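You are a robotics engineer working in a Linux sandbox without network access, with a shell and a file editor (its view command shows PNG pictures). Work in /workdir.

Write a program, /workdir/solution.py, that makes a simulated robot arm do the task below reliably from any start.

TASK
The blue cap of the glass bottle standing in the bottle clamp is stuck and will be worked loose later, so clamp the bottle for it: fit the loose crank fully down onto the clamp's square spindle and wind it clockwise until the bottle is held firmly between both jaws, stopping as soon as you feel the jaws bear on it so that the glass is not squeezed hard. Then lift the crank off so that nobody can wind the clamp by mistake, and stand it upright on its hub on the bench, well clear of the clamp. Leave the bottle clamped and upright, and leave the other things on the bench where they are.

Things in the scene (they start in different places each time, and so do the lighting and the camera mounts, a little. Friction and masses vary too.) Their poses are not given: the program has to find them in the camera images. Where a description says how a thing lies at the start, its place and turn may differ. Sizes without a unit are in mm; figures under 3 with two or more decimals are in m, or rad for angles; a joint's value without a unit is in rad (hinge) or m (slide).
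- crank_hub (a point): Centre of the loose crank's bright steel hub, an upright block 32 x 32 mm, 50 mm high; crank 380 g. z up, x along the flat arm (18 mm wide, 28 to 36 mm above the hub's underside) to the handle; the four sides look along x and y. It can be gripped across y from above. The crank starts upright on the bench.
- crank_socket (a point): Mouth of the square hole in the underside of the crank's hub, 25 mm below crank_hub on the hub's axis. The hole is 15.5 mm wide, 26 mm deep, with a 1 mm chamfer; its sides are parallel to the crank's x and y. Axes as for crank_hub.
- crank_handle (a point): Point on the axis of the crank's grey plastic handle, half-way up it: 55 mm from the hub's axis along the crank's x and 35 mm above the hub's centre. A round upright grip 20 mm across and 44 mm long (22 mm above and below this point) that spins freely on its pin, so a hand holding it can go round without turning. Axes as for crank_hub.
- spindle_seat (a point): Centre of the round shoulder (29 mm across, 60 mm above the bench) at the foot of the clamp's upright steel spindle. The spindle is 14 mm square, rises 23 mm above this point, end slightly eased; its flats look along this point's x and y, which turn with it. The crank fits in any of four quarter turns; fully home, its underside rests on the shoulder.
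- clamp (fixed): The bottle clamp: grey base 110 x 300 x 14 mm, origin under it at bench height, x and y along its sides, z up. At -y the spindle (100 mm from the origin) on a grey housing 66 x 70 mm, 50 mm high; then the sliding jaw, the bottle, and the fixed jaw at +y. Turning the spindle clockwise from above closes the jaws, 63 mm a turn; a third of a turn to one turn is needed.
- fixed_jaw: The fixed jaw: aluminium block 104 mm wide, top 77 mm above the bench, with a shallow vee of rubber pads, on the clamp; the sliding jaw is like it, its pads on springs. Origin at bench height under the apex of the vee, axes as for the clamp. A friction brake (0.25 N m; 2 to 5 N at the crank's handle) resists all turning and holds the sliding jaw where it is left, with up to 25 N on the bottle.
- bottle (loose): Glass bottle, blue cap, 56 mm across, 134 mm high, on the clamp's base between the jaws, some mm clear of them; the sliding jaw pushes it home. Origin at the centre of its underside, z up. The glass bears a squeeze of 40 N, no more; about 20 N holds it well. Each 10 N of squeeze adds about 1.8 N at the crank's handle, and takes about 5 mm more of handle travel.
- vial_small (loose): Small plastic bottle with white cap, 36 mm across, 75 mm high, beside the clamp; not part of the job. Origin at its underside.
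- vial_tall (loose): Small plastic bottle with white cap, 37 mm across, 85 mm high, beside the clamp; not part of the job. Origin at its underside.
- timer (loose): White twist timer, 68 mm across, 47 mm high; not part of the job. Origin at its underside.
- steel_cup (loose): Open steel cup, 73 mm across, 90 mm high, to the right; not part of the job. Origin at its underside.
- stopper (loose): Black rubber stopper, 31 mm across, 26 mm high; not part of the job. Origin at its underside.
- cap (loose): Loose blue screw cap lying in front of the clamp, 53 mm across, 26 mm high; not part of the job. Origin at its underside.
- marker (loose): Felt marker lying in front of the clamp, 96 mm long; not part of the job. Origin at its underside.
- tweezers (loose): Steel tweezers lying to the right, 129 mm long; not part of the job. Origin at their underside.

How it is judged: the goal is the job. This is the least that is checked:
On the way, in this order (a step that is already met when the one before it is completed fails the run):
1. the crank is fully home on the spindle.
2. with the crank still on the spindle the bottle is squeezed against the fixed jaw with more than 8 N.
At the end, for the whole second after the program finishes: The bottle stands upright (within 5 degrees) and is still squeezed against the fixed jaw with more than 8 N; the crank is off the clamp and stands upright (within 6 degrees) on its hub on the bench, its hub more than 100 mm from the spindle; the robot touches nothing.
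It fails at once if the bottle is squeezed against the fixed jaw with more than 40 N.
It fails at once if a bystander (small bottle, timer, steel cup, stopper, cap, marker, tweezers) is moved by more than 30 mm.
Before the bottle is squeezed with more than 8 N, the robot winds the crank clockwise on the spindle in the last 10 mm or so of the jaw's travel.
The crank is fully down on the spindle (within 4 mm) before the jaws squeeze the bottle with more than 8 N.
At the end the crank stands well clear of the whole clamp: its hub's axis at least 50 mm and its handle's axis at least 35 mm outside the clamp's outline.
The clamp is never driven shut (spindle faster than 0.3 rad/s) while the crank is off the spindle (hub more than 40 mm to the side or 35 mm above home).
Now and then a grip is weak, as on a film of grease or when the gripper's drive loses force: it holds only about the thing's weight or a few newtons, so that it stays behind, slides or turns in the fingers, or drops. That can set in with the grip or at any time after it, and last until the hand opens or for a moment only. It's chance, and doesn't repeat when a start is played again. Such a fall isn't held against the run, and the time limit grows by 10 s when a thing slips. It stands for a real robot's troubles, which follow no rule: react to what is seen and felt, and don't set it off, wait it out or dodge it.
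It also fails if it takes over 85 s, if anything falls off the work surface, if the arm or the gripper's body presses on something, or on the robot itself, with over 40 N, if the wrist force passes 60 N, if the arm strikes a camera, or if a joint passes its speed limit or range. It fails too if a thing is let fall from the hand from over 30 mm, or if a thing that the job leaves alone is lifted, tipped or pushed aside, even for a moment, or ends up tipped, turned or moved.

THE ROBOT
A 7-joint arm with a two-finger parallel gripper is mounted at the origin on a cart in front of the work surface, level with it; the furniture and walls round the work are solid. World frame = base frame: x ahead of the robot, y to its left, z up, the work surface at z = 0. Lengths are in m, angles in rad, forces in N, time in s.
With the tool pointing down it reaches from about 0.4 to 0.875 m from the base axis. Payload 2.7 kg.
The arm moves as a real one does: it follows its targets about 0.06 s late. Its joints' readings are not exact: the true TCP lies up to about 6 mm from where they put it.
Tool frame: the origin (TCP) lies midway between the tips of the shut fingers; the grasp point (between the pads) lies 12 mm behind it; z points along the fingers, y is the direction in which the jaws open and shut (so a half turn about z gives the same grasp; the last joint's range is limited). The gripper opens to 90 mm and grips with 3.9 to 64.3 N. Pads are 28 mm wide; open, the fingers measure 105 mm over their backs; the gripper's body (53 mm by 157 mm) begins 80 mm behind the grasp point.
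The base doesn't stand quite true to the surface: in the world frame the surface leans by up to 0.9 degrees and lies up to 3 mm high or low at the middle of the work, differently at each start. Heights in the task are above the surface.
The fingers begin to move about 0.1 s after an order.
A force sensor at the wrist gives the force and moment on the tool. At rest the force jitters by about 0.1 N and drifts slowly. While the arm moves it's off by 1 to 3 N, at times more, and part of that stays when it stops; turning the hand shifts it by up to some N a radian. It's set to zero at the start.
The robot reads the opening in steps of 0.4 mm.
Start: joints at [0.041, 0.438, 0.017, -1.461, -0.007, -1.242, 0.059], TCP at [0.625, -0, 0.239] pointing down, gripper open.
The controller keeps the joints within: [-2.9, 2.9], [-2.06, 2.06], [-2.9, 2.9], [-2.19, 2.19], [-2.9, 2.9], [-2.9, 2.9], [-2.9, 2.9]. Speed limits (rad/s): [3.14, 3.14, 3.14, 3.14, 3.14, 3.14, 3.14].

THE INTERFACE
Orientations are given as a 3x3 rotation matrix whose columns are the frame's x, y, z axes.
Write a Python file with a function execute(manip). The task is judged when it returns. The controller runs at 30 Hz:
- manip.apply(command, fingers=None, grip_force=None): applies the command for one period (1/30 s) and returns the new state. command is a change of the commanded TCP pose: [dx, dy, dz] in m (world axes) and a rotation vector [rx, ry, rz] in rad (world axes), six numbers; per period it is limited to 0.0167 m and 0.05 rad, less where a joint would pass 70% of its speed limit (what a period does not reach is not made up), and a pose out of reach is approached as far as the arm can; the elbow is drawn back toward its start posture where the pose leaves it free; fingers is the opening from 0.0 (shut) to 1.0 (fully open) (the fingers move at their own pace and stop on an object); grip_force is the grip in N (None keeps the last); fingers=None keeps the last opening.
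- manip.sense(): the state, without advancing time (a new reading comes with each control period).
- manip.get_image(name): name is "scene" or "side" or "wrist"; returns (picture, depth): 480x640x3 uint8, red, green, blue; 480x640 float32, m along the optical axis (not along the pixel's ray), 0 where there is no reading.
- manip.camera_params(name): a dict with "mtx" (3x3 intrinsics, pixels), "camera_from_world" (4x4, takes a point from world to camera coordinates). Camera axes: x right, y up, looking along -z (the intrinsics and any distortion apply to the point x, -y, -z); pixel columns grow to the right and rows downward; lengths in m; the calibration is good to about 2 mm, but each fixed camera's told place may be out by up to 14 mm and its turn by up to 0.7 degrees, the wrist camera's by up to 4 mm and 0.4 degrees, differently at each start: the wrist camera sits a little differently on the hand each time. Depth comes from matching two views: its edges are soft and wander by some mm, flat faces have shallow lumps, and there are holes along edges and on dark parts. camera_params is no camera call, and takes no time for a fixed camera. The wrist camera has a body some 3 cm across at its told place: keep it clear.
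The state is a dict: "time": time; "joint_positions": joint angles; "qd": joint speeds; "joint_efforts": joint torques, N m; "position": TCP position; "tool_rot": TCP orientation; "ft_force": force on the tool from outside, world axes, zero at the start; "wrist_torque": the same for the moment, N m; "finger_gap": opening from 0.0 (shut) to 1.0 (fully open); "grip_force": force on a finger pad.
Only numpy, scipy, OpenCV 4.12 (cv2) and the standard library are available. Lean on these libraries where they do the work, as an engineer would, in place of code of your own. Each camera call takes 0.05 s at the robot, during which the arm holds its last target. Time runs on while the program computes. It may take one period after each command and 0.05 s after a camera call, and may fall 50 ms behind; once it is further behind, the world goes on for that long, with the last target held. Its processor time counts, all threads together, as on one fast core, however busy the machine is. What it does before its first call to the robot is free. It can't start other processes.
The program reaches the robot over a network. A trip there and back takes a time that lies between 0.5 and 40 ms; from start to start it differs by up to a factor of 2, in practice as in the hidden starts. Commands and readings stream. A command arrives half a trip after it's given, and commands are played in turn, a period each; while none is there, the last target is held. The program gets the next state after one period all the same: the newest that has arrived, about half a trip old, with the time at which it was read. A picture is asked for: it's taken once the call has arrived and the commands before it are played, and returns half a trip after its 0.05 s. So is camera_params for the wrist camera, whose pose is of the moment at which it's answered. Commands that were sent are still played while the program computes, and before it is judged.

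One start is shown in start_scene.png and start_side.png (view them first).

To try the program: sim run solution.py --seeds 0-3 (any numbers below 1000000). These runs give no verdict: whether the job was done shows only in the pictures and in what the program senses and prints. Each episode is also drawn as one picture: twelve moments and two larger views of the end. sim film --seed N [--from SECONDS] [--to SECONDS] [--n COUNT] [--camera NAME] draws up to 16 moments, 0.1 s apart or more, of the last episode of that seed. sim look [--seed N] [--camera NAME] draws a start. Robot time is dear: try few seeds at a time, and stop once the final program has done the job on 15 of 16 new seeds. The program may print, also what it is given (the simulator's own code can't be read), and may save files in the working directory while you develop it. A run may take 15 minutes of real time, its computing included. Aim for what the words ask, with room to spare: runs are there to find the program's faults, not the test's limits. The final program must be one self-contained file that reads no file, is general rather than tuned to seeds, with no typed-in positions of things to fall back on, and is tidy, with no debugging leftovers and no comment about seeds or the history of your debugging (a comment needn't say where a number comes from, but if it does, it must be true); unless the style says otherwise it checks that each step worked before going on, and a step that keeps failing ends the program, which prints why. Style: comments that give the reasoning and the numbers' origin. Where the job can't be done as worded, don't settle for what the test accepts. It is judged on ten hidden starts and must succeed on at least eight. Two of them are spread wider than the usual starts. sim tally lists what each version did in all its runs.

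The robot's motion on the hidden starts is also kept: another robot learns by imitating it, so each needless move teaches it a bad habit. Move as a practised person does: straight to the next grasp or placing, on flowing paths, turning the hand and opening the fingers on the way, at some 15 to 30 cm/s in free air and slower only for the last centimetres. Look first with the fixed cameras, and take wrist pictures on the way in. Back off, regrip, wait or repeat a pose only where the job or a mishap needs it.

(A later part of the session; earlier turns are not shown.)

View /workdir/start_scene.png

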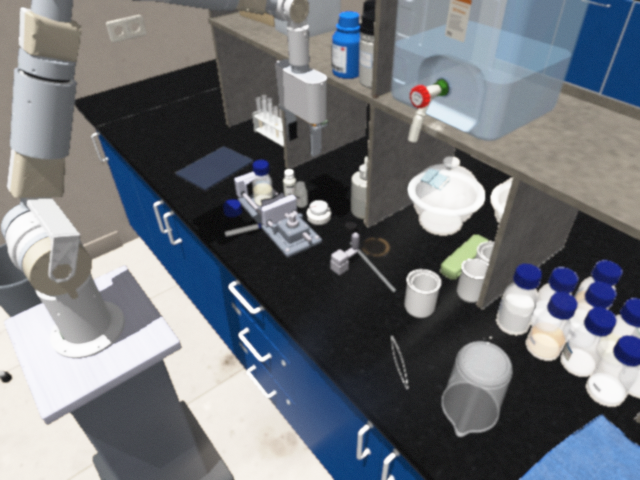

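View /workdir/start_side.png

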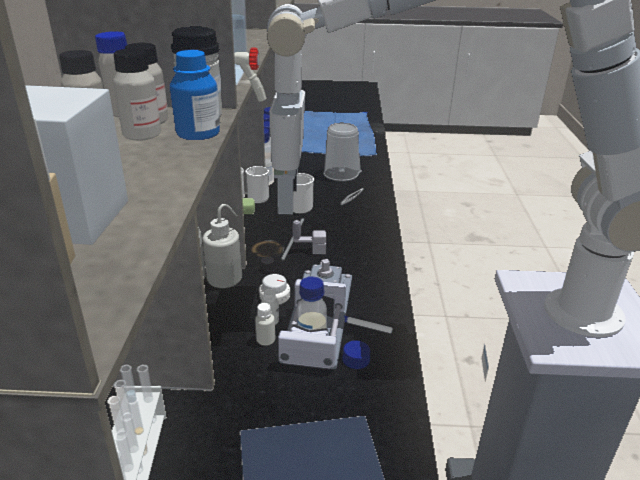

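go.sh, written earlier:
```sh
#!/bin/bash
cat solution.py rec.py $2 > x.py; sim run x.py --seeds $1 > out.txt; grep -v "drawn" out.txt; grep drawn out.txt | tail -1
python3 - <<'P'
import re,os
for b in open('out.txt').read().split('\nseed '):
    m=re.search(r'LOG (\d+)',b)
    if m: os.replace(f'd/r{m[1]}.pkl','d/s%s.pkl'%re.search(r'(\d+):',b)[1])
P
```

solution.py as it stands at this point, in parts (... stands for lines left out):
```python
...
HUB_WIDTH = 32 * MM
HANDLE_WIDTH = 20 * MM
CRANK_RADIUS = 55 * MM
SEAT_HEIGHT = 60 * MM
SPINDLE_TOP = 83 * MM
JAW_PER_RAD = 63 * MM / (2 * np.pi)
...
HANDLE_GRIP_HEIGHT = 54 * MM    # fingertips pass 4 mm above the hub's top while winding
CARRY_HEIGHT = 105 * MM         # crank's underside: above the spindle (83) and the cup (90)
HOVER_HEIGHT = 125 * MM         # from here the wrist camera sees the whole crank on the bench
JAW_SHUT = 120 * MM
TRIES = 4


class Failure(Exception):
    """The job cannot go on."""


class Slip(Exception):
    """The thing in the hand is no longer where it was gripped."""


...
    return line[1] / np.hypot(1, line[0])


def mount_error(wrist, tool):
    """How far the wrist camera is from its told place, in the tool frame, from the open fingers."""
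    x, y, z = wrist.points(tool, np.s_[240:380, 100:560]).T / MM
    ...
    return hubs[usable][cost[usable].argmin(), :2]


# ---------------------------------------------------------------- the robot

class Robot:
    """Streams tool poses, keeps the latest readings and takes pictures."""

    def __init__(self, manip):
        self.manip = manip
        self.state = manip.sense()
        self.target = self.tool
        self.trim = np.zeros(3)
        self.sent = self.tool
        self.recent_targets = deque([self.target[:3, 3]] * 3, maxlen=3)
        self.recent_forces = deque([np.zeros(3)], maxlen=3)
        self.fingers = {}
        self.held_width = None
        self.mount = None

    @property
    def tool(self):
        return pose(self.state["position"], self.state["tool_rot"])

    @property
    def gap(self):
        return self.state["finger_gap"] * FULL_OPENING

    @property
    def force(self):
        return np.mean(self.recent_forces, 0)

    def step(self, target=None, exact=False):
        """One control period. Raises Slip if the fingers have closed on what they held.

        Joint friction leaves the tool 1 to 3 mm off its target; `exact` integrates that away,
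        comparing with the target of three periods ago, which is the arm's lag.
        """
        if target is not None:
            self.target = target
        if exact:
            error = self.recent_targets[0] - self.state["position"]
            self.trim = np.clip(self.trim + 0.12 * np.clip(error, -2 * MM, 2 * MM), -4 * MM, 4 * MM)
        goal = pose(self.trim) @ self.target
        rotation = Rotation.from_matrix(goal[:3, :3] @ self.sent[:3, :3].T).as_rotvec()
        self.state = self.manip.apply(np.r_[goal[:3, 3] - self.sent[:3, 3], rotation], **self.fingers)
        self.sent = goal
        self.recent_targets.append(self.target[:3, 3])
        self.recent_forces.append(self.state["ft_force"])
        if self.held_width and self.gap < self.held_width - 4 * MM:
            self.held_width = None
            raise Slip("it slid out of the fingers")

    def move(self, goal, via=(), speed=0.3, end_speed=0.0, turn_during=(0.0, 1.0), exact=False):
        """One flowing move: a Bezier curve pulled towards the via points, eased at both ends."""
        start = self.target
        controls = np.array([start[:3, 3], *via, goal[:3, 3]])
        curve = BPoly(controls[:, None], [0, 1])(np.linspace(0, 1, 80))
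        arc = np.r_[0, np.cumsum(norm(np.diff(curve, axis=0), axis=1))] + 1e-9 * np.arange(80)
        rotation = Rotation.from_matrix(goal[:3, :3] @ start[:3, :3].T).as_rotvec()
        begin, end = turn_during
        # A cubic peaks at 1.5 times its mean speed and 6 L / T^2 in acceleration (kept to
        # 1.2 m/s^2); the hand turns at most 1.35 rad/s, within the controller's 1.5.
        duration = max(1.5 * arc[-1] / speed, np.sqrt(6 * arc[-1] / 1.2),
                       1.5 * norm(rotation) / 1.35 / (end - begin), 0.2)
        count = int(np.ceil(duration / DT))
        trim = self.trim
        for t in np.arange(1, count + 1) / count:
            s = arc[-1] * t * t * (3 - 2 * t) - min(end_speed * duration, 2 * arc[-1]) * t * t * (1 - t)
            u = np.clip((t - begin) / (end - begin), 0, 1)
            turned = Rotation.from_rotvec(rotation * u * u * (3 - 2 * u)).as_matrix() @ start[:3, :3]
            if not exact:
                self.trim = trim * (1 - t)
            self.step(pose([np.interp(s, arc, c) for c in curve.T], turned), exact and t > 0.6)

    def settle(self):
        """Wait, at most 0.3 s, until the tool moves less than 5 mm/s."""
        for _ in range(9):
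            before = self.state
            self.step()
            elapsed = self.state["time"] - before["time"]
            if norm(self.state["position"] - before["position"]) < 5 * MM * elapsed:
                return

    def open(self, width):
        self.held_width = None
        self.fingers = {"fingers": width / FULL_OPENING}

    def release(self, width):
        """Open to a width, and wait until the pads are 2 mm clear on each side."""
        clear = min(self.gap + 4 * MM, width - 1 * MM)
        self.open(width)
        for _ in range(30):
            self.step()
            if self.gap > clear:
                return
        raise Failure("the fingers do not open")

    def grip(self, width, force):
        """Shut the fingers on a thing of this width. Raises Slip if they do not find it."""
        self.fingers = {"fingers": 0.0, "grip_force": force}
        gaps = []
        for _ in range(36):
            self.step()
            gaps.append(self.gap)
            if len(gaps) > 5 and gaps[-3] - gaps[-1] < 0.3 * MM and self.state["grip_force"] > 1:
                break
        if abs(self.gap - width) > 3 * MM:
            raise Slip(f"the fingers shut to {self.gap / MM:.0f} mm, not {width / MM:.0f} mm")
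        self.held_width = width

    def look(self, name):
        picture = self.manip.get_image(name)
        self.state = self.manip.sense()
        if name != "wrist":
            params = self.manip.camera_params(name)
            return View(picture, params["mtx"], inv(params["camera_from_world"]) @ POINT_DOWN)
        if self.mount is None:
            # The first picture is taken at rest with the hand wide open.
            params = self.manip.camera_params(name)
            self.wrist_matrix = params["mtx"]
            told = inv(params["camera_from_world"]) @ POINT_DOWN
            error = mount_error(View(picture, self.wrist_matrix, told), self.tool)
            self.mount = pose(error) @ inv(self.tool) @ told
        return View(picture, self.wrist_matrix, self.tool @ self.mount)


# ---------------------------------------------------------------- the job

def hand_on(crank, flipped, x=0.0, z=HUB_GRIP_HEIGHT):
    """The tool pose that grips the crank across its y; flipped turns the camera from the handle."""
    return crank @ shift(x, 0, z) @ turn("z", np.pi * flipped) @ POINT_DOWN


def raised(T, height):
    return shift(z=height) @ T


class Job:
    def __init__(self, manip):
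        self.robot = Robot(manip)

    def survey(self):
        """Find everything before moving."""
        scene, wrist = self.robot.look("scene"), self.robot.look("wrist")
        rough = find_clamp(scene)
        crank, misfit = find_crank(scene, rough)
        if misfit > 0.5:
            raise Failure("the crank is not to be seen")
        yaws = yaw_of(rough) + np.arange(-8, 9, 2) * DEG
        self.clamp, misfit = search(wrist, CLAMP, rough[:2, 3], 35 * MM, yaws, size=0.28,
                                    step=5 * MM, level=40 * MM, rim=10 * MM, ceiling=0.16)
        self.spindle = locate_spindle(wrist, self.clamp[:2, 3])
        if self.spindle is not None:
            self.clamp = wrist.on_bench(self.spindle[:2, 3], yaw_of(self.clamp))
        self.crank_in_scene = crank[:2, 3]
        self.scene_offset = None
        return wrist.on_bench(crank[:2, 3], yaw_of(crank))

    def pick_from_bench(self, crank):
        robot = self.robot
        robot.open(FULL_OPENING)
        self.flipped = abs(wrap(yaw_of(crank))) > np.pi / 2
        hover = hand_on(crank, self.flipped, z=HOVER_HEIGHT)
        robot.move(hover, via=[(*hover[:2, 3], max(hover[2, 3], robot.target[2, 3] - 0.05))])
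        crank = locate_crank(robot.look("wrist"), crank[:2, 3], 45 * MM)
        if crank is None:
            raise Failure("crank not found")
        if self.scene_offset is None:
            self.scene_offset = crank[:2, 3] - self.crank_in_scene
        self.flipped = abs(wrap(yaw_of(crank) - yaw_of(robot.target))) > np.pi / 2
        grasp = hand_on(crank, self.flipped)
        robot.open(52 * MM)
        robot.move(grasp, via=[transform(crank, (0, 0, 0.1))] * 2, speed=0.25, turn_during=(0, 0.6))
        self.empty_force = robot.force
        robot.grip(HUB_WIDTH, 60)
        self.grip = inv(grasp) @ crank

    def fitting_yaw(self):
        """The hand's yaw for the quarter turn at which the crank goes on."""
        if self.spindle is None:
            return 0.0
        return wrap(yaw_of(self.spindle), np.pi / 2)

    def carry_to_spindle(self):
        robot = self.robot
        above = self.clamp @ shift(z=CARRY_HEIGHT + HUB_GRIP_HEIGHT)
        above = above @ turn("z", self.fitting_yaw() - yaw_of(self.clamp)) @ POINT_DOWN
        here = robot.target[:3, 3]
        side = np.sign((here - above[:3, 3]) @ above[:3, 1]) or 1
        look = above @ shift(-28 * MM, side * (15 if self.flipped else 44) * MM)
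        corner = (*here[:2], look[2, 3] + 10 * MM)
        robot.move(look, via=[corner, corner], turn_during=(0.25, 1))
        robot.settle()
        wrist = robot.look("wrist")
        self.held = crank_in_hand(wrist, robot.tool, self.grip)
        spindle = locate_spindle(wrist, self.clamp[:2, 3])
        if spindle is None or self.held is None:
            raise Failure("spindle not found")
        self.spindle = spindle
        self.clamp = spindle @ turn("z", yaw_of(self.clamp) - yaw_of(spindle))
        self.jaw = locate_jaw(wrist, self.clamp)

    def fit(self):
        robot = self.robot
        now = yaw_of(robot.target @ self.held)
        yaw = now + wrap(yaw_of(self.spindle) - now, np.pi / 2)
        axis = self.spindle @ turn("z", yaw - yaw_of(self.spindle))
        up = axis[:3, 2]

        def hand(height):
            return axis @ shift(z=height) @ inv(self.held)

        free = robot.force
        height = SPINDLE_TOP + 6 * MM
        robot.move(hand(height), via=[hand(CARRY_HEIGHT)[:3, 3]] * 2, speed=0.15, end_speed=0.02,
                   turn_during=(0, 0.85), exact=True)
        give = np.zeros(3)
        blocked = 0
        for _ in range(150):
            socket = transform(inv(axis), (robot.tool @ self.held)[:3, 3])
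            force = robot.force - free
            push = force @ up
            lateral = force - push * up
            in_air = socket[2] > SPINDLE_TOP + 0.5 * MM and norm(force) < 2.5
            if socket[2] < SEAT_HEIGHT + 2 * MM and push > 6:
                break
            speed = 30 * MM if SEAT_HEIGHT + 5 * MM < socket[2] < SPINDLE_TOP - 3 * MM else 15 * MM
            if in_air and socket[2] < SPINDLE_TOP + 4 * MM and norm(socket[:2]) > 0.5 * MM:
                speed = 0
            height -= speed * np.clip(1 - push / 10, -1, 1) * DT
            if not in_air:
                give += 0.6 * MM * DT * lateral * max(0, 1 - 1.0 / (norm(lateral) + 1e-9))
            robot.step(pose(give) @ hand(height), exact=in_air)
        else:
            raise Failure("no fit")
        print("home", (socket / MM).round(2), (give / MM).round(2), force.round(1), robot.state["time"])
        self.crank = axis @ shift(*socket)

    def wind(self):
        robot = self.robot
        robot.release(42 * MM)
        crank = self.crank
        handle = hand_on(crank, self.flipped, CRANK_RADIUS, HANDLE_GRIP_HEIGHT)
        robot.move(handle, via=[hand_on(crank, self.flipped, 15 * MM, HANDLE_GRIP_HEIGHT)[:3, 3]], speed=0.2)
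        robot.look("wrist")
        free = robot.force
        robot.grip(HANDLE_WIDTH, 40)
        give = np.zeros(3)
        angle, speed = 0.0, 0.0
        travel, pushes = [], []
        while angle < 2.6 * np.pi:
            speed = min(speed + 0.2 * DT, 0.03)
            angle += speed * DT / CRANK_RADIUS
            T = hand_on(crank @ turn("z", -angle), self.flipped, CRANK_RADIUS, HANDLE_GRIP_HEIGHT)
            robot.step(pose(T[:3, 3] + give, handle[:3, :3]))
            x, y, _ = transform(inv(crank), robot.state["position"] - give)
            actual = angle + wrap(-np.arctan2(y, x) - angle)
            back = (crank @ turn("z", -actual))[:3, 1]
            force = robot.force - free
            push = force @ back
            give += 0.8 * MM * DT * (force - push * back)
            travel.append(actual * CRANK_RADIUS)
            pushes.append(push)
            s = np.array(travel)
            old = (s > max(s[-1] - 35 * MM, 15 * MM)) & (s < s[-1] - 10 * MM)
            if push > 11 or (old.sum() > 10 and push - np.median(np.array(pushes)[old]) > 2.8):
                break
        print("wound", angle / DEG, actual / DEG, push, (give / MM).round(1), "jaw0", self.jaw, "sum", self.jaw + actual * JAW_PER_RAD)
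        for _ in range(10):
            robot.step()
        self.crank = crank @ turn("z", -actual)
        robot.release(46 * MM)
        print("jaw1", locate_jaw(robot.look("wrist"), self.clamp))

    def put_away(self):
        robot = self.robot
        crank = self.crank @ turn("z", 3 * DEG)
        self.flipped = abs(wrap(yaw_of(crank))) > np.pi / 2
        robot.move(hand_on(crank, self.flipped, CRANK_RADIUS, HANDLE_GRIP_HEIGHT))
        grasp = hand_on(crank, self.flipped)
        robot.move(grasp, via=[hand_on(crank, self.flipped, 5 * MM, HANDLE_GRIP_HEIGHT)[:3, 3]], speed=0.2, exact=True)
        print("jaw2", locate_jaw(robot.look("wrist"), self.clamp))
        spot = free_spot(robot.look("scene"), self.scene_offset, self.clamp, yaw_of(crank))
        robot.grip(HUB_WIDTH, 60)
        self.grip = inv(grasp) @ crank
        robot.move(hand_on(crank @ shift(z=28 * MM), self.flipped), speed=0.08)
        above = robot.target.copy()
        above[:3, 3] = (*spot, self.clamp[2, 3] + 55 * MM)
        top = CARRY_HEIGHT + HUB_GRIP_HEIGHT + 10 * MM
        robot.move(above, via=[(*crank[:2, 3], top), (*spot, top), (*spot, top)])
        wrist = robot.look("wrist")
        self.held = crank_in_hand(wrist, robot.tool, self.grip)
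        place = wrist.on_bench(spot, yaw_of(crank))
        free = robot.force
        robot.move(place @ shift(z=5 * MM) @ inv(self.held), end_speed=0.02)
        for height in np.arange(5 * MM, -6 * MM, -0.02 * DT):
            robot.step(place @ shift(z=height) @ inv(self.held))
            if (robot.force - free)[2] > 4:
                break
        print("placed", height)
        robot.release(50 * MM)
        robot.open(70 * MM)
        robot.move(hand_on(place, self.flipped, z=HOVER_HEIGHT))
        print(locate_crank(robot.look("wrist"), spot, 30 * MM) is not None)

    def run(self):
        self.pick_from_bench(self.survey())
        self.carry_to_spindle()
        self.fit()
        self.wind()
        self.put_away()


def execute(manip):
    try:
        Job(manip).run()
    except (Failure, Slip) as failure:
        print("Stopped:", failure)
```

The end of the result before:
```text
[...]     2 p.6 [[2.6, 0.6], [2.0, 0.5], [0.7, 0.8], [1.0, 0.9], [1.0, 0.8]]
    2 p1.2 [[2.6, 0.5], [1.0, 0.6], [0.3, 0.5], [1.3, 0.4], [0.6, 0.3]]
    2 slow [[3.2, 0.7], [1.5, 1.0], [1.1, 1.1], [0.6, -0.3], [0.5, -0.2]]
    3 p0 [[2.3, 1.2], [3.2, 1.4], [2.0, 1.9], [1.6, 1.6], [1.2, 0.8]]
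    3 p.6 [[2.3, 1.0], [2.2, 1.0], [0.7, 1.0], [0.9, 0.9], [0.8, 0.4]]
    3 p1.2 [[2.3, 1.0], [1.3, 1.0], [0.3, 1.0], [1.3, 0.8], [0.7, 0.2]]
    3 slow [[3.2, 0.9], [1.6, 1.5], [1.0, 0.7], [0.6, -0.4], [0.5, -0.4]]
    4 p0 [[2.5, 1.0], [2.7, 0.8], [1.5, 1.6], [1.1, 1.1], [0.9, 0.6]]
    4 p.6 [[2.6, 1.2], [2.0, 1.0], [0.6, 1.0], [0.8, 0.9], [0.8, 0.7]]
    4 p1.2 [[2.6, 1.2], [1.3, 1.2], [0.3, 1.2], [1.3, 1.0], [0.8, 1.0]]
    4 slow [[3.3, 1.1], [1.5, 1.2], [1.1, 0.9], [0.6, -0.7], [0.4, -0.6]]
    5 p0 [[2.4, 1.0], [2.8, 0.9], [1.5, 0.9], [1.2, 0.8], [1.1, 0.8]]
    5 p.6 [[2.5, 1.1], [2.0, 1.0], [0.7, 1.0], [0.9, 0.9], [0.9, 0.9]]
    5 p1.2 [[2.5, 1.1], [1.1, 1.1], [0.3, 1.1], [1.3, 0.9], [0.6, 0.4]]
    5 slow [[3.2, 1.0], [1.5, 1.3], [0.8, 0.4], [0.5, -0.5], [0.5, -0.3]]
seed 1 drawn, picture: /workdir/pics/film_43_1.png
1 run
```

```bash
cd /workdir; python3 - <<'E'
s=open('solution.py').read()
head=s[:s.index('# ---------------------------------------------------------------- the robot')]
head=head.replace('''JAW_SHUT = 120 * MM
TRIES = 4
''','''# Spindle's axis to the sliding jaw's back, measured with the bottle held at about 20 N. It only
# tells when to slow down and whether a stop is plausible; the stop itself is felt.
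JAW_SHUT = 115 * MM
TRIES = 5
''').replace('''class Slip(Exception):
    """The thing in the hand is no longer where it was gripped."""''','''class Mishap(Exception):
    """A step did not work; the job goes on from wherever the crank now is."""''')
head=head.replace('''def mount_error(''','''def locate_handle(wrist, tool, gap, crank):
    """The crank on the spindle, turned and raised to where its handle's top is seen, or None."""
    points = wrist.points(crank, np.s_[:375:2, ::2])
    radius = norm(points[:, :2], axis=1)
    # The fingers straddle the handle, or are well above it.
    near = ((radius > 40 * MM) & (radius < 70 * MM) & (abs(points[:, 2] - 88 * MM) < 20 * MM)
            & (abs(transform(inv(tool) @ crank, points)[:, 1]) < gap / 2 - 3 * MM
               if (inv(crank) @ tool)[2, 3] < 0.1 else True))
    if near.sum() < 30:
        return None
    points = points[near]
    top = np.percentile(points[:, 2], 85)
    x, y, _ = points[points[:, 2] > top - 5 * MM].mean(0)
    print("handle", np.round([np.hypot(x, y) / MM, np.arctan2(y, x) / DEG, top / MM], 1), near.sum())
    if abs(np.hypot(x, y) - CRANK_RADIUS) > 7 * MM:
        return None
    return crank @ turn("z", np.arctan2(y, x)) @ shift(z=top - HANDLE_TOP)


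def mount_error(''').replace('''SEAT_HEIGHT = 60''','''HANDLE_TOP = 83 * MM
SEAT_HEIGHT = 60''')
tail='''# ---------------------------------------------------------------- the robot

class Robot:
    """Streams tool poses, keeps the latest readings and takes pictures."""

    def __init__(self, manip):
        self.manip = manip
        self.state = manip.sense()
        self.target = self.tool
        self.forces = deque([np.zeros(3)], maxlen=3)
        self.fingers = {}
        self.held_width = None
        self.wrist_matrix = None
        self.mount = None

    @property
    def tool(self):
        return pose(self.state["position"], self.state["tool_rot"])

    @property
    def gap(self):
        return self.state["finger_gap"] * FULL_OPENING

    @property
    def force(self):
        return np.mean(self.forces, 0)

    def step(self, target):
        """One control period. Raises Mishap if the fingers have closed on what they held."""
        rotation = Rotation.from_matrix(target[:3, :3] @ self.target[:3, :3].T).as_rotvec()
        command = np.r_[target[:3, 3] - self.target[:3, 3], rotation]
        # Kept within the controller's limits, so that its target and ours stay the same.
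        command /= max(1, norm(command[:3]) / 0.016, norm(rotation) / 0.049)
        self.state = self.manip.apply(command, **self.fingers)
        self.target = pose(self.target[:3, 3] + command[:3],
                           Rotation.from_rotvec(command[3:]).as_matrix() @ self.target[:3, :3])
        self.forces.append(self.state["ft_force"])
        if self.held_width and self.gap < self.held_width - 4 * MM:
            self.held_width = None
            raise Mishap("the crank slid out of the fingers")

    def move(self, goal, via=(), speed=0.3, start_speed=0.0, end_speed=0.0, turn_during=(0, 1)):
        """One flowing move: a Bezier curve pulled towards the via points, eased at both ends."""
        start = self.target
        controls = np.array([start[:3, 3], *via, goal[:3, 3]])
        curve = BPoly(controls[:, None], [0, 1])(np.linspace(0, 1, 80))
        arc = np.r_[0, np.cumsum(norm(np.diff(curve, axis=0), axis=1) + 1e-9)]
        length = arc[-1]
        rotation = Rotation.from_matrix(goal[:3, :3] @ start[:3, :3].T).as_rotvec()
        begin, end = turn_during
        # A cubic peaks at 1.5 times its mean speed and at 6 L / T^2 in acceleration (kept to
        # 1.2 m/s^2); the hand turns at most 1.35 rad/s, within the controller's 1.5.
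        duration = max(1.5 * length / (speed + (start_speed + end_speed) / 4),
                       np.sqrt(6 * length / 1.2), 1.5 * norm(rotation) / 1.35 / (end - begin), 0.2)
        count = int(np.ceil(duration / DT))
        lead, tail = np.minimum(np.array([start_speed, end_speed]) * duration, 2 * length)
        for t in np.arange(1, count + 1) / count:
            s = length * t * t * (3 - 2 * t) + t * (1 - t) * (lead * (1 - t) - tail * t)
            u = np.clip((t - begin) / (end - begin), 0, 1)
            turned = Rotation.from_rotvec(rotation * u * u * (3 - 2 * u)).as_matrix()
            self.step(pose([np.interp(s, arc, c) for c in curve.T], turned @ start[:3, :3]))
            if norm(self.state["ft_force"]) > 30 and t > 0.2:
                self.move(self.tool)
                raise Mishap("the hand ran into something")

    def settle(self):
        """Wait, at most 0.3 s, until the tool moves less than 6 mm/s."""
        for _ in range(9):
            before = self.state
            self.step(self.target)
            elapsed = self.state["time"] - before["time"]
            if norm(self.state["position"] - before["position"]) < 6 * MM * elapsed:
                return

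    def open(self, width):
        self.held_width = None
        self.fingers = {"fingers": width / FULL_OPENING}

    def release(self, width):
        """Open to a width, and wait until the pads are 2 mm clear on each side."""
        clear = min(self.gap + 4 * MM, width - 1 * MM)
        self.open(width)
        for _ in range(45):
            self.step(self.target)
            if self.gap > clear:
                return
        raise Failure("the fingers do not open")

    def grip(self, width, force):
        """Shut the fingers on a thing of this width. Raises Mishap if they do not find it."""
        self.fingers = {"fingers": 0.0, "grip_force": force}
        gaps = []
        for _ in range(36):
            self.step(self.target)
            gaps.append(self.gap)
            if len(gaps) > 5 and gaps[-3] - gaps[-1] < 0.5 * MM and self.state["grip_force"] > 1:
                break
        if abs(self.gap - width) > 3 * MM:
            raise Mishap(f"the fingers shut to {self.gap / MM:.0f} mm, not {width / MM:.0f} mm")
        self.held_width = width

    def look(self, name):
        picture = self.manip.get_image(name)
        self.state = self.manip.sense()
        if name != "wrist":
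            params = self.manip.camera_params(name)
            return View(picture, params["mtx"], inv(params["camera_from_world"]) @ POINT_DOWN)
        if self.mount is None:
            # The first picture is taken at rest with the hand wide open.
            params = self.manip.camera_params(name)
            self.wrist_matrix = params["mtx"]
            told = inv(params["camera_from_world"]) @ POINT_DOWN
            error = mount_error(View(picture, self.wrist_matrix, told), self.tool)
            self.mount = pose(error) @ inv(self.tool) @ told
        return View(picture, self.wrist_matrix, self.tool @ self.mount)


# ---------------------------------------------------------------- the job

def hand_on(crank, flipped, x=0.0, z=HUB_GRIP_HEIGHT):
    """The tool pose that grips the crank across its y; flipped turns the camera from the handle."""
    return crank @ shift(x, 0, z) @ turn("z", np.pi * flipped) @ POINT_DOWN


def should_flip(crank_yaw, hand_yaw):
    """Which of the two grips needs less turning, the hand staying within 125 degrees of ahead."""
    wanted = np.clip(wrap(hand_yaw), -35 * DEG, 35 * DEG)
    return bool(abs(wrap(crank_yaw - wanted)) > np.pi / 2)


class Job:
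    def __init__(self, manip):
        self.robot = Robot(manip)
        self.clamp = None           # its y runs from the spindle to the bottle
        self.spindle = None         # its x and y look along the flats
        self.crank = None
        self.held = None            # the crank in the tool frame
        self.flipped = False
        self.jaw = None             # spindle's axis to the sliding jaw's back
        self.brake = None           # force at the handle that turns the clamp with its jaws free
        self.cramped = False
        self.scene_offset = None    # from the scene camera's positions to the arm's
        self.spot = None
        self.on_spindle = False
        self.clamped = False

    def run(self):
        self.survey()
        for attempt in range(TRIES):
            try:
                if attempt:
                    self.recover()
                if not self.clamped:
                    if not self.on_spindle:
                        self.pick_from_bench()
                        self.fit()
                    self.wind()
                self.put_away()
                return
            except Mishap as mishap:
                print(f"{self.robot.state['time']:.1f} s: {mishap}")
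        raise Failure(f"a step failed {TRIES} times")

    def survey(self):
        """Find the clamp and the crank before moving."""
        scene, wrist = self.robot.look("scene"), self.robot.look("wrist")
        rough = find_clamp(scene)
        crank, misfit = find_crank(scene, rough)
        if misfit > 0.5:
            raise Failure("the crank is not to be seen")
        yaws = yaw_of(rough) + np.arange(-8, 9, 2) * DEG
        self.clamp, _ = search(wrist, CLAMP, rough[:2, 3], 35 * MM, yaws, size=0.28, step=5 * MM,
                               level=40 * MM, rim=10 * MM, ceiling=0.16)
        self.spindle = locate_spindle(wrist, self.clamp[:2, 3])
        if self.spindle is not None:
            self.clamp = wrist.on_bench(self.spindle[:2, 3], yaw_of(self.clamp))
        self.scene_offset = self.clamp[:2, 3] - rough[:2, 3]
        self.crank = wrist.on_bench(crank[:2, 3] + self.scene_offset / 2, yaw_of(crank))
        self.crank_in_scene = crank[:2, 3]
        # While winding, the wrist camera's body sweeps out to 55 + 70 + 15 mm from the spindle.
        # Where the shelving stands nearly that close, the camera is kept turned to the side.
        x, y, z = wrist.points(pose(self.clamp[:3, 3]), np.s_[:200:4, ::4]).T
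        self.cramped = ((z > 0.17) & (np.hypot(x, y) < 0.155)).sum() > 10

    def pick_from_bench(self):
        """Grip the hub of the crank on the bench, looking at it on the way down."""
        robot = self.robot
        robot.open(FULL_OPENING)
        self.flipped = should_flip(yaw_of(self.crank), 0)
        hover = hand_on(self.crank, self.flipped, z=HOVER_HEIGHT)
        robot.move(hover, via=[(*hover[:2, 3], max(hover[2, 3], robot.target[2, 3] - 50 * MM))])
        crank = locate_crank(robot.look("wrist"), self.crank[:2, 3], 45 * MM)
        if crank is None:
            raise Mishap("the crank does not stand where it was expected")
        if self.crank_in_scene is not None:
            self.scene_offset, self.crank_in_scene = crank[:2, 3] - self.crank_in_scene, None
        self.crank = crank
        self.flipped = should_flip(yaw_of(crank), yaw_of(robot.target))
        robot.open(54 * MM)
        robot.move(hand_on(crank, self.flipped), via=[transform(crank, (0, 0, 0.11))] * 2,
                   speed=0.25, turn_during=(0, 0.6))
        self.grip_hub()

    def grip_hub(self):
        self.held = inv(self.robot.target) @ self.crank
        self.robot.grip(HUB_WIDTH, 60)

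    def look_at_held(self):
        """Take a wrist picture and update where the crank is in the hand."""
        wrist = self.robot.look("wrist")
        held = crank_in_hand(wrist, self.robot.tool, self.held)
        if held is None:
            raise Mishap("the crank is not to be made out in the hand")
        self.held = held
        return wrist

    def fit(self):
        """Carry the crank to the spindle and lower it home."""
        for _ in range(3):
            self.aim()
            if self.lower():
                self.on_spindle = True
                self.robot.release(44 * MM)
                return
            print(f"{self.robot.state['time']:.1f} s: the socket did not go home")
        raise Mishap("the crank does not go onto the spindle")

    def aim(self):
        """Bring the crank up beside the spindle and measure both in one picture.

        The errors of the arm and the camera are then the same for both, and cancel.
        """
        robot = self.robot
        yaw = 90 * DEG * self.cramped
        if self.spindle is not None:
            yaw += wrap(yaw_of(self.spindle), np.pi / 2)
        above = self.clamp @ shift(z=CARRY_HEIGHT + self.held[2, 3])
        above = above @ turn("z", yaw - yaw_of(self.clamp)) @ POINT_DOWN
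        here = robot.target[:3, 3]
        # The camera sees past the hub 28 mm ahead of it and past the handle 44 mm to the side.
        side = np.copysign(15 * MM if self.flipped else 44 * MM, (here - above[:3, 3]) @ above[:3, 1])
        look = above @ shift(-28 * MM, side)
        corner = (*here[:2], look[2, 3] + 10 * MM)
        robot.move(look, via=[corner] * 3, turn_during=(0.25, 1))
        robot.settle()
        wrist = self.look_at_held()
        if -self.held[2, 2] < np.cos(20 * DEG) or self.held[2, 3] > 36 * MM:
            raise Mishap("the crank has slid too far in the fingers")
        spindle = locate_spindle(wrist, self.clamp[:2, 3])
        if spindle is None:
            raise Mishap("the spindle is not to be made out")
        self.spindle = spindle
        self.clamp = spindle @ turn("z", yaw_of(self.clamp) - yaw_of(spindle))
        self.jaw = locate_jaw(wrist, self.clamp)

    def lower(self):
        """Lower the socket over the spindle. True if the hub ends on the shoulder."""
        robot = self.robot
        now = yaw_of(robot.target @ self.held)
        axis = self.spindle @ turn("z", wrap(yaw_of(self.spindle) - now, np.pi / 2) + now
                                   - yaw_of(self.spindle))
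        free = robot.force
        height = SPINDLE_TOP + 17 * MM
        goal = axis @ shift(z=height) @ inv(self.held)
        robot.move(goal, via=[goal[:3, 3] + 5 * MM * Z], speed=0.15, end_speed=0.025)
        trim, give, blocked, firm = np.zeros(2), np.zeros(2), 0.0, False
        for _ in range(round(6 / DT)):
            socket = transform(inv(axis), (robot.tool @ self.held)[:3, 3])
            *sideways, push = (robot.force - free) @ axis[:3, :3]
            firm = socket[2] < SEAT_HEIGHT + 2 * MM and push > 4
            if firm or socket[2] < SEAT_HEIGHT - 3 * MM or blocked > 2.5:
                break
            clearance = socket[2] - SPINDLE_TOP
            if clearance > -2.5 * MM:
                # Joint friction leaves the arm 1 to 3 mm off after each change of direction.
                # That dies away while it keeps moving, faster with a proportional correction;
                # an integral one would hunt. So it only slows down while it is off the axis.
                if not blocked:
                    trim = 0.6 * trim - 0.35 * np.clip(socket[:2], -2 * MM, 2 * MM)
                off_axis = clearance < 7 * MM and norm(socket[:2]) > 0.7 * MM
                speed = 8 * MM if off_axis else 18 * MM if clearance < 3 * MM else 28 * MM
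            else:
                speed = 40 * MM if socket[2] > SEAT_HEIGHT + 6 * MM else 12 * MM
                give += 0.8 * MM * DT * np.array(sideways)
            # Caught on the spindle's end: feel for the hole on a widening circle, rocking the yaw.
            search_on = clearance > -2.5 * MM and (push > 4 or blocked)
            blocked += DT * (search_on or push > 6)
            if search_on or not blocked:
                size = min(blocked / 1.5, 1)
                circle = 3 * MM * size * np.array([np.cos(7 * blocked), np.sin(7 * blocked)])
                rock = 7 * DEG * size * np.sin(4.5 * blocked)
            else:
                rock *= 0.85
            height -= speed * np.clip(1 - push / 9, -1, 1) * DT
            robot.step(axis @ shift(*(trim + give + circle), height) @ turn("z", rock) @ inv(self.held))
        print("home", (socket / MM).round(2), (give / MM).round(2), round(push, 1), round(blocked, 2), robot.state["time"])
        if not firm:
            # The crank may have slid in the fingers, so that the hand's height says nothing.
            self.look_at_held()
            socket = transform(inv(axis), (robot.tool @ self.held)[:3, 3])
        self.crank = axis @ shift(z=SEAT_HEIGHT)
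        return socket[2] < SEAT_HEIGHT + 2.5 * MM and norm(socket[:2]) < 6 * MM

    def reach(self, x, z, width):
        """Bring the open fingers to the hub or the handle of the crank on the spindle."""
        robot = self.robot
        self.flipped = should_flip(yaw_of(self.crank), yaw_of(robot.target))
        goal = hand_on(self.crank, self.flipped, x, z)
        here = transform(inv(self.crank), robot.target[:3, 3])
        in_line = abs(here[1]) < 6 * MM and abs(wrap(yaw_of(goal) - yaw_of(robot.target))) < 20 * DEG
        robot.open(width)
        if in_line:
            # The fingers straddle hub, arm and handle alike, and can slide from one to the other.
            robot.move(goal, via=[transform(self.crank, (10 * MM, 0, HANDLE_GRIP_HEIGHT))], speed=0.2,
                       turn_during=(0, 0.6))
            return
        over = HANDLE_TOP + 15 * MM
        if here[2] < HANDLE_TOP:
            robot.move(shift(z=over - here[2]) @ robot.target)
        robot.move(hand_on(self.crank, self.flipped, x, over), end_speed=0.03)
        robot.move(goal, speed=0.2, start_speed=0.03)

    def wind(self):
        """Wind by the handle until the jaws are felt to bear on the bottle."""
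        robot = self.robot
        self.reach(CRANK_RADIUS, HANDLE_GRIP_HEIGHT, 44 * MM)
        seen = locate_handle(robot.look("wrist"), robot.tool, robot.gap, self.crank)
        if seen is None or abs(seen[2, 3] - self.crank[2, 3]) > 3.5 * MM:
            raise Mishap("the crank is not seen fully home")
        free = robot.force
        robot.grip(HANDLE_WIDTH, 35)
        self.turn_handle(free)
        robot.release(46 * MM)
        wrist = robot.look("wrist")
        self.see_crank_on_spindle(wrist)
        if self.jaw is not None and self.jaw < JAW_SHUT - 2.5 * MM:
            raise Mishap("the crank went stiff before the jaws had shut")
        self.clamped = True

    def turn_handle(self, free):
        """Take the handle round clockwise until the force along its way has risen by 2.9 N.

        That is 16 N of squeeze; the arm's lag adds about 2 mm of travel, or 4 N more.
        """
        robot = self.robot
        start, hand = self.crank, robot.target
        # While it winds fast, the hand turns to be in line with the crank at the expected end.
        # It has stopped turning, which disturbs the force reading, 35 mm before that end.
        expected = 0.0 if self.jaw is None else max(JAW_SHUT - self.jaw, 0) / JAW_PER_RAD
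        fast = max(expected - 35 * MM / CRANK_RADIUS, 0)
        end_yaw = yaw_of(start) - expected
        end_yaw = wrap(end_yaw + np.pi * should_flip(end_yaw, yaw_of(hand)))
        swing = 0.0 if self.cramped else np.clip(end_yaw - yaw_of(hand), -fast, fast)
        angle, speed, give, rise = 0.0, 0.0, np.zeros(3), 0.0
        travel, pushes = [], []
        while rise < 2.9:
            if angle > (expected + 45 * DEG if self.jaw else 450 * DEG):
                raise Mishap("the jaws were not felt to bear on the bottle")
            ahead = max(fast - angle, 0) * CRANK_RADIUS
            wanted = min(np.sqrt(0.02 ** 2 + 2 * 0.15 * ahead), 0.1) if self.jaw else 0.03
            speed = min(speed + 0.25 * DT, 0.015 if rise > 1.4 else wanted)
            angle += speed * DT / CRANK_RADIUS
            u = min(angle / fast, 1) if fast else 1
            turned = (start @ turn("z", swing * u * u * (3 - 2 * u)) @ inv(start) @ hand)[:3, :3]
            place = transform(start @ turn("z", -angle), give + (CRANK_RADIUS, 0, HANDLE_GRIP_HEIGHT))
            x, y, _ = transform(inv(start), robot.state["position"])
            actual = angle + wrap(-np.arctan2(y, x) - angle)
            self.note_turn(start @ turn("z", -actual))
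            robot.step(pose(place, turned))
            outward, push, upward = (robot.force - free) @ self.crank[:3, :3]
            # Yield across the way, with 1.5 N downwards to keep the crank on its seat.
            give += np.array([0.9 * outward, 0, 0.6 * (upward - 1.5)]) * MM * DT
            give = np.clip(give, -np.array([15, 0, 3]) * MM, np.array([15, 0, 4]) * MM)
            travel.append(actual * CRANK_RADIUS)
            pushes.append(push)
            # The brake's share is what was felt 10 to 35 mm back, once the socket's play
            # (12 mm at the handle) is taken up. It drifts by 1 N round the circle. A lower
            # reading than that is the handle sliding in the pads, and is not believed.
            s, felt = np.array(travel), np.array(pushes)
            recent = felt[(s > max(s[-1] - 35 * MM, 12 * MM)) & (s < s[-1] - 10 * MM)]
            if len(recent) > 2 and ahead > 0 or len(recent) > 10 and self.brake is None:
                self.brake = np.median(felt[s > 12 * MM])
            brake = self.brake or 0.25 / CRANK_RADIUS
            brake = max(brake, 3.5)
            if len(recent) > 2:
                brake = np.clip(np.median(recent), brake - 0.7, brake + 1.0)
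            rise = push - brake
        print("wound", np.round([expected / DEG, actual / DEG, push, brake, self.brake, swing / DEG], 1), (give / MM).round(1), "jaw", self.jaw)

    def note_turn(self, crank):
        """Move the crank on the spindle to a new pose, and the jaw with it."""
        if self.jaw is not None:
            self.jaw += wrap(yaw_of(self.crank) - yaw_of(crank)) * JAW_PER_RAD
        self.crank = crank

    def see_crank_on_spindle(self, wrist):
        """Correct the crank's yaw and the jaw's place from a picture, as a grip may have slid."""
        seen = locate_handle(wrist, self.robot.tool, self.robot.gap, self.crank)
        if seen is None:
            raise Mishap("the handle is not to be seen")
        self.note_turn(self.crank @ turn("z", yaw_of(seen) - yaw_of(self.crank)))
        print("jaw sum", self.jaw)
        self.jaw = locate_jaw(wrist, self.clamp) or self.jaw

    def put_away(self):
        robot = self.robot
        if self.on_spindle:
            # The crank lies at the clockwise end of the socket's 13 degrees of play; gripping it
            # in the middle of that neither tightens nor loosens the clamp.
            self.crank = self.crank @ turn("z", 5 * DEG)
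            self.reach(0, HUB_GRIP_HEIGHT, 48 * MM)
            self.spot = free_spot(robot.look("scene"), self.scene_offset, self.clamp, yaw_of(self.crank))
            self.grip_hub()
            robot.move(hand_on(self.crank @ shift(z=27 * MM), self.flipped), speed=0.08, end_speed=0.08)
            self.on_spindle = False
            self.stand(start_speed=0.08)
        elif not self.is_well_clear():
            self.spot = free_spot(robot.look("scene"), self.scene_offset, self.clamp, yaw_of(self.crank))
            self.pick_from_bench()
            self.stand()
        if not self.is_well_clear():
            raise Mishap("the crank stands too near the clamp")

    def is_well_clear(self):
        hub, handle = outside_clamp(self.clamp, transform(self.crank, [(0, 0, 0), (CRANK_RADIUS, 0, 0)]))
        return hub > 70 * MM and handle > 55 * MM

    def stand(self, start_speed=0.0):
        """Carry the crank to the free spot, stand it there, and see that it stands."""
        robot = self.robot
        yaw = yaw_of(robot.target) + np.pi * self.flipped
        place = pose((*self.spot, 0)) @ pose((0, 0, self.clamp[2, 3]), self.clamp[:3, :3])
        place = place @ turn("z", yaw - yaw_of(place))
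        above = place @ shift(z=40 * MM) @ inv(self.held)
        top = self.clamp[2, 3] + CARRY_HEIGHT + self.held[2, 3] + 10 * MM
        robot.move(above, via=[(*robot.target[:2, 3], top)] * 2 + [(*above[:2, 3], top)] * 2,
                   start_speed=start_speed)
        place = self.look_at_held().on_bench(self.spot, yaw)
        free = robot.force
        robot.move(place @ shift(z=5 * MM) @ inv(self.held), speed=0.15, end_speed=0.02)
        for height in np.arange(5 * MM, -6 * MM, -0.02 * DT):
            robot.step(place @ shift(z=height) @ inv(self.held))
            if (robot.force - free)[2] > 3:
                break
        print("placed", height)
        self.crank = place
        robot.release(60 * MM)
        robot.move(hand_on(place, self.flipped, z=HOVER_HEIGHT), via=[robot.target[:3, 3] + 50 * MM * Z])
        crank = locate_crank(robot.look("wrist"), self.spot, 30 * MM)
        if crank is None:
            raise Mishap("the crank does not stand upright")
        self.crank = crank

    def recover(self):
        """After a mishap, free the hand and find out where the crank is."""
        robot = self.robot
        if robot.held_width == HUB_WIDTH and not self.on_spindle:
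            yaw = yaw_of(robot.target) + np.pi * self.flipped
            self.spot = free_spot(robot.look("scene"), self.scene_offset, self.clamp, yaw)
            self.stand()
            return
        robot.release(60 * MM)
        x, y, _ = robot.target[:3, 3]
        lookout = pose((min(x, 0.58), y, 0.19)) @ turn("z", yaw_of(robot.target)) @ POINT_DOWN
        robot.move(lookout, via=[(x, y, 0.19)] * 2, turn_during=(0.4, 1))
        wrist = robot.look("wrist")
        seat = self.clamp @ shift(z=SEAT_HEIGHT)
        seen = locate_handle(wrist, robot.tool, robot.gap, seat)
        self.on_spindle = seen is not None and abs(seen[2, 3] - seat[2, 3]) < 3.5 * MM
        if self.on_spindle:
            self.note_turn(seat @ turn("z", yaw_of(seen) - yaw_of(seat)))
            self.jaw = locate_jaw(wrist, self.clamp) or self.jaw
            return
        crank = locate_crank(wrist, (x, y), 0.12)
        if crank is None:
            raise Failure("the crank is lost")
        self.crank = crank


def execute(manip):
    try:
        Job(manip).run()
    except Failure as failure:
        print("Stopped:", failure)
'''
open('solution.py','w').write(head+tail)
E
./go.sh 2,4-14
```

```text
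seed 2: ran (20.09 s, 0.36 s of it while the program computed)
  peaks (forces smoothed over 0.04 s; joint_speed as a share of its limit): {'wrist_N': 17.02, 'joint_speed': 0.4}
  printed:
    spindle 0.012902081 0.00086900074
    crank 0.09595032 0.00050388096
    in hand [-0.18  2.07  0.2 ] 0.93
    spindle 0.015220255 0.0006771464
    jaw [0.0380518  0.07831811] 1114 3529
    home [-2.10e-01 -4.00e-02  5.98e+01] [-0.11 -0.11] 6.7 0.0 7.3083
    handle [55.4 -0.4 82.7] 404
    wound [209.9 215.6   8.    4.9   4.6 -29.9] [-2.6  0.  -0.3] jaw 0.11598572859193747
    handle [57.  -2.2 83.5] 477
    jaw sum 0.11637441388746225
    jaw [0.05267715 0.11377256] 1394 1435
    in hand [-0.38 -1.93  0.11] 0.91
    placed -0.00033333333333333565
    crank 0.07088718 0.000576914
    LOG 8685130772
seed 4: ran (20.64 s, 0.56 s of it while the program computed)
  peaks (forces smoothed over 0.04 s; joint_speed as a share of its limit): {'wrist_N': 16.19, 'joint_speed': 0.31}
  printed:
    spindle 0.031205088 0.00075145
    crank 0.07276951 0.00059478
    in hand [-1.67  3.13 -0.17] 0.95
    spindle 0.0194062 0.000902993
    jaw [0.04814286 0.07796513] 1142 3452
    home [ 0.41  0.3  60.1 ] [0.23 0.34] 8.4 0.0 7.575
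    handle [56.4 -0.4 82.6] 382
    wound [212.1 220.2   7.9   5.    4.7 -32.1] [-3.7  0.   1. ] jaw 0.11641622264202695
    handle [56.9 -2.8 84.5] 518
    jaw sum 0.11691415893246926
    jaw [0.04797818 0.11464086] 1417 1457
    in hand [-0.19 -1.61  0.25] 0.93
    placed 0.0003333333333333313
    crank 0.06730126 0.00058618234
    LOG 8674307648
seed 5: ran (21.42 s, 0.68 s of it while the program computed)
  peaks (forces smoothed over 0.04 s; joint_speed as a share of its limit): {'wrist_N': 15.21, 'joint_speed': 0.24}
  printed:
    spindle 0.014274836 0.0007584454
    crank 0.09074852 0.0003421858
    in hand [-2.04  1.63  0.46] 0.93
    spindle 0.021126479 0.0008991544
    jaw [0.0327158  0.06421163] 954 3113
    home [-1.14  0.14 59.78] [ 0.96 -0.34] 4.3 0.63 7.6417
    handle [54.6 -0.2 82.5] 399
    wound [290.4 300.8   8.2   5.2   4.9  69.6] [ 1.3  0.  -0.3] jaw 0.11682689908270005
    handle [53.5 -1.3 82.5] 434
    jaw sum 0.11706291094418196
    in hand [-0.43 -1.47  0.63] 0.94
    placed -0.00033333333333333565
    crank 0.14284967 0.00043880448
    LOG 8680374843
seed 6: ran (25.9 s, 0.77 s of it while the program computed)
  peaks (forces smoothed over 0.04 s; joint_speed as a share of its limit): {'wrist_N': 27.41, 'joint_speed': 0.52}
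  printed:
    spindle 0.019114584 0.0007396711
    crank 0.1074018 0.0005659803
    4.7 s: the crank slid out of the fingers
    crank 0.09397887 0.0005293396
    crank 0.10060316 0.00052739395
    in hand [-1.88  3.94  0.35] 0.92
    spindle 0.016688019 0.00066122407
    jaw [-0.0259546   0.08799061] 2103 3422
    home [-1.07 -1.64 60.78] [0.24 0.38] 4.1 1.49 14.4
    handle [58.  -1.2 84.1] 457
    wound [154.5 165.9   7.4   4.4   4.3  25.5] [-0.1  0.  -3. ] jaw 0.11699658665159626
    handle [54.7 -2.5 82.8] 509
    jaw sum 0.11743839898129324
    jaw [-0.02785506  0.11531692] 2223 2224
    in hand [ 0.64 -0.22  0.27] 0.93
    placed 0.0009999999999999983
    crank 0.12597533 0.00061513664
    LOG 8704381028
seed 7: ran (20.77 s, 0.35 s of it while the program computed)
  peaks (forces smoothed over 0.04 s; joint_speed as a share of its limit): {'wrist_N': 17.49, 'joint_speed': 0.55}
  printed:
    spindle 0.013772398 0.0011479189
    crank 0.081634864 0.00041118986
    in hand [0.81 1.9  0.27] 0.94
    spindle 0.011401981 0.00069770863
    jaw [-0.02747098  0.07062679] 1331 4133
    home [-0.5   0.17 60.66] [-0.1  -0.18] 4.7 0.0 8.3583
    handle [54.7  0.7 83.1] 428
    wound [253.7 265.7   7.6   4.6   5.  -73.7] [-2.   0.  -0.1] jaw 0.11710212377828703
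    handle [58.5 -9.9 92.4] 663
    jaw sum 0.11883175464132278
    in hand [-0.8  -0.3   0.22] 0.9
    placed -0.00033333333333333565
    crank 0.11151409 0.00051780103
    LOG 8746931494
seed 8: ran (21.62 s, 0.36 s of it while the program computed)
  peaks (forces smoothed over 0.04 s; joint_speed as a share of its limit): {'wrist_N': 17.34, 'joint_speed': 0.33}
  printed:
    spindle 0.018041223 0.0008229163
    crank 0.10439283 0.00067964755
    in hand [ 1.45  2.2  -0.84] 0.95
    spindle 0.010979325 0.0005634131
    jaw [0.00841144 0.08545495] 1661 3551
    home [-3.700e-01  3.000e-02  6.075e+01] [ 0.17 -0.13] 5.3 0.0 8.75
    handle [54.   0.1 83. ] 414
    wound [168.8 182.3   6.7   3.7   4.1  11.2] [-3.   0.  -0.4] jaw 0.11734800900787348
    handle [56.2 -0.7 84.8] 526
    jaw sum 0.11746953729616422
    jaw [0.00473433 0.1142053 ] 1437 1448
    in hand [ 0.36 -1.   -0.08] 0.94
    placed 0.0003333333333333313
    crank 0.12537353 0.000489658
    LOG 8776326562
seed 9: ran (22.36 s, 0.5 s of it while the program computed)
  peaks (forces smoothed over 0.04 s; joint_speed as a share of its limit): {'wrist_N': 23.16, 'joint_speed': 0.46}
  printed:
    spindle 0.014755994 0.00087139057
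    crank 0.037895143 0.000494531
    in hand [-2.43  3.04  0.27] 0.9
    spindle 0.01180765 0.00074408686
    jaw [0.00281014 0.08099869] 1752 3876
    home [-0.36 -1.09 60.48] [-2.13  1.84] 5.9 1.58 9.5167
    handle [59.3  0.3 82.9] 419
    wound [194.3 204.9   7.6   4.7   4.4 -14.3] [-0.7  0.  -1.4] jaw 0.11685914800853432
    handle [54.4 -1.1 83.1] 490
    jaw sum 0.11705757843321075
    jaw [-0.00471226  0.1167463 ] 2228 2234
    in hand [ 1.69 -0.16 -0.15] 0.95
    placed 0.0003333333333333313
    crank 0.09327757 0.00059830456
    LOG 8793564933
seed 10: ran (20.65 s, 0.58 s of it while the program computed)
  peaks (forces smoothed over 0.04 s; joint_speed as a share of its limit): {'wrist_N': 13.75, 'joint_speed': 0.24}
  printed:
    spindle 0.2370404 0.0011350343
    crank 0.07659981 0.0005403553
    in hand [-2.22  2.87  0.78] 0.94
    spindle 0.01180315 0.0007183999
    jaw [0.04158267 0.07266073] 1439 3484
    home [-0.37  0.29 60.45] [0.16 0.13] 4.5 0.0 7.1917
    handle [55.3 -0.6 83.1] 408
    wound [242.3 253.9   8.8   5.8   4.8 -62.3] [-2.2  0.   0.1] jaw 0.11703244342703008
    handle [56.8 -1.4 83.5] 471
    jaw sum 0.11727028941446035
    in hand [-0.88 -1.39 -0.19] 0.92
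    placed -0.00033333333333333565
    crank 0.11499743 0.0006100037
    LOG 8787136159
seed 11: ran (19.24 s, 0.23 s of it while the program computed)
  peaks (forces smoothed over 0.04 s; joint_speed as a share of its limit): {'wrist_N': 15.25, 'joint_speed': 0.54}
  printed:
    spindle 0.012421608 0.00093392184
    crank 0.11299087 0.0007181807
    in hand [ 0.61  0.89 -0.43] 0.94
    spindle 0.014066339 0.0007437902
    jaw [0.0020784 0.0662687] 1529 3745
    home [ 0.13 -0.17 59.86] [-0.04 -0.08] 5.6 0.0 6.6417
    handle [59.6 -0.6 83. ] 402
    wound [278.5 290.2   8.1   5.1   4.7  81.5] [-1.9  0.  -0.4] jaw 0.11705615026234192
    handle [56.2 -3.4 85.1] 557
    jaw sum 0.11764856265130157
    in hand [-1.08  0.03  0.07] 0.92
    placed -0.00033333333333333565
    crank 0.10318202 0.00067824614
    LOG 8821828081
seed 12: ran (19.37 s, 0.21 s of it while the program computed)
  peaks (forces smoothed over 0.04 s; joint_speed as a share of its limit): {'wrist_N': 20.61, 'joint_speed': 0.51}
  printed:
    spindle 0.01961127 0.00085825415
    crank 0.07336904 0.0005238067
    in hand [ 0.56  1.55 -0.18] 0.93
    spindle 0.010874718 0.00062704255
    jaw [0.01238803 0.07181309] 1488 3668
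    home [-0.5  -0.27 59.84] [-0.01 -0.39] 6.5 0.0 7.6667
    handle [54.8  1.1 82.5] 424
    wound [246.8 249.    8.4   5.4   4.7 -66.8] [-3.6  0.  -0.1] jaw 0.11537396739051232
    handle [55.6 -3.4 83.2] 550
    jaw sum 0.11596159911698771
    in hand [-1.36 -0.38  0.07] 0.92
    placed -0.00033333333333333565
    crank 0.054128006 0.00045967344
    LOG 8834129409
seed 13: ran (20.08 s, 0.33 s of it while the program computed)
  peaks (forces smoothed over 0.04 s; joint_speed as a share of its limit): {'wrist_N': 18.03, 'joint_speed': 0.34}
  printed:
    spindle 0.021314025 0.0014305132
    crank 0.10777947 0.00046709846
    in hand [ 0.37  2.44 -0.08] 0.93
    spindle 0.015209556 0.0006777271
    jaw [0.02456247 0.06487575] 1929 5052
    home [ 0.4  -0.52 59.7 ] [-0.32 -0.02] 5.3 0.0 7.35
    handle [59.5  0.8 82.9] 412
    wound [286.5 300.    8.1   5.1   4.8  73.5] [ 0.1  0.  -0.3] jaw 0.11736475146245351
    handle [59.3 -9.8 90.6] 600
    jaw sum 0.11907208714586204
    in hand [ 0.79 -0.26 -0.43] 0.91
    placed -0.0010000000000000026
    crank 0.12959297 0.00046413593
    LOG 8845019663
seed 14: ran (19.29 s, 0.31 s of it while the program computed)
  peaks (forces smoothed over 0.04 s; joint_speed as a share of its limit): {'wrist_N': 15.43, 'joint_speed': 0.52}
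  printed:
    spindle 0.014698267 0.00082031765
    crank 0.07805079 0.00036823176
    in hand [-0.29  2.72 -0.32] 0.92
    spindle 0.015117705 0.0006450439
    jaw [0.00431252 0.07898751] 1388 2319
    home [-0.51 -0.09 60.6 ] [-0.03  0.19] 4.8 0.0 7.4417
    handle [54.2  0.4 83.1] 409
    wound [205.8 217.8   7.6   4.6   4.4 -25.8] [-2.3  0.   0.2] jaw 0.11709652537776877
    handle [55.9 -8.6 93.3] 665
    jaw sum 0.11859808387492905
    in hand [-2.19 -0.76 -0.32] 0.9
    placed 0.0003333333333333313
    crank 0.0679837 0.0005288223
    LOG 8851819640
12 run
seed 14 drawn, picture: /workdir/pics/film_55_14.png
```

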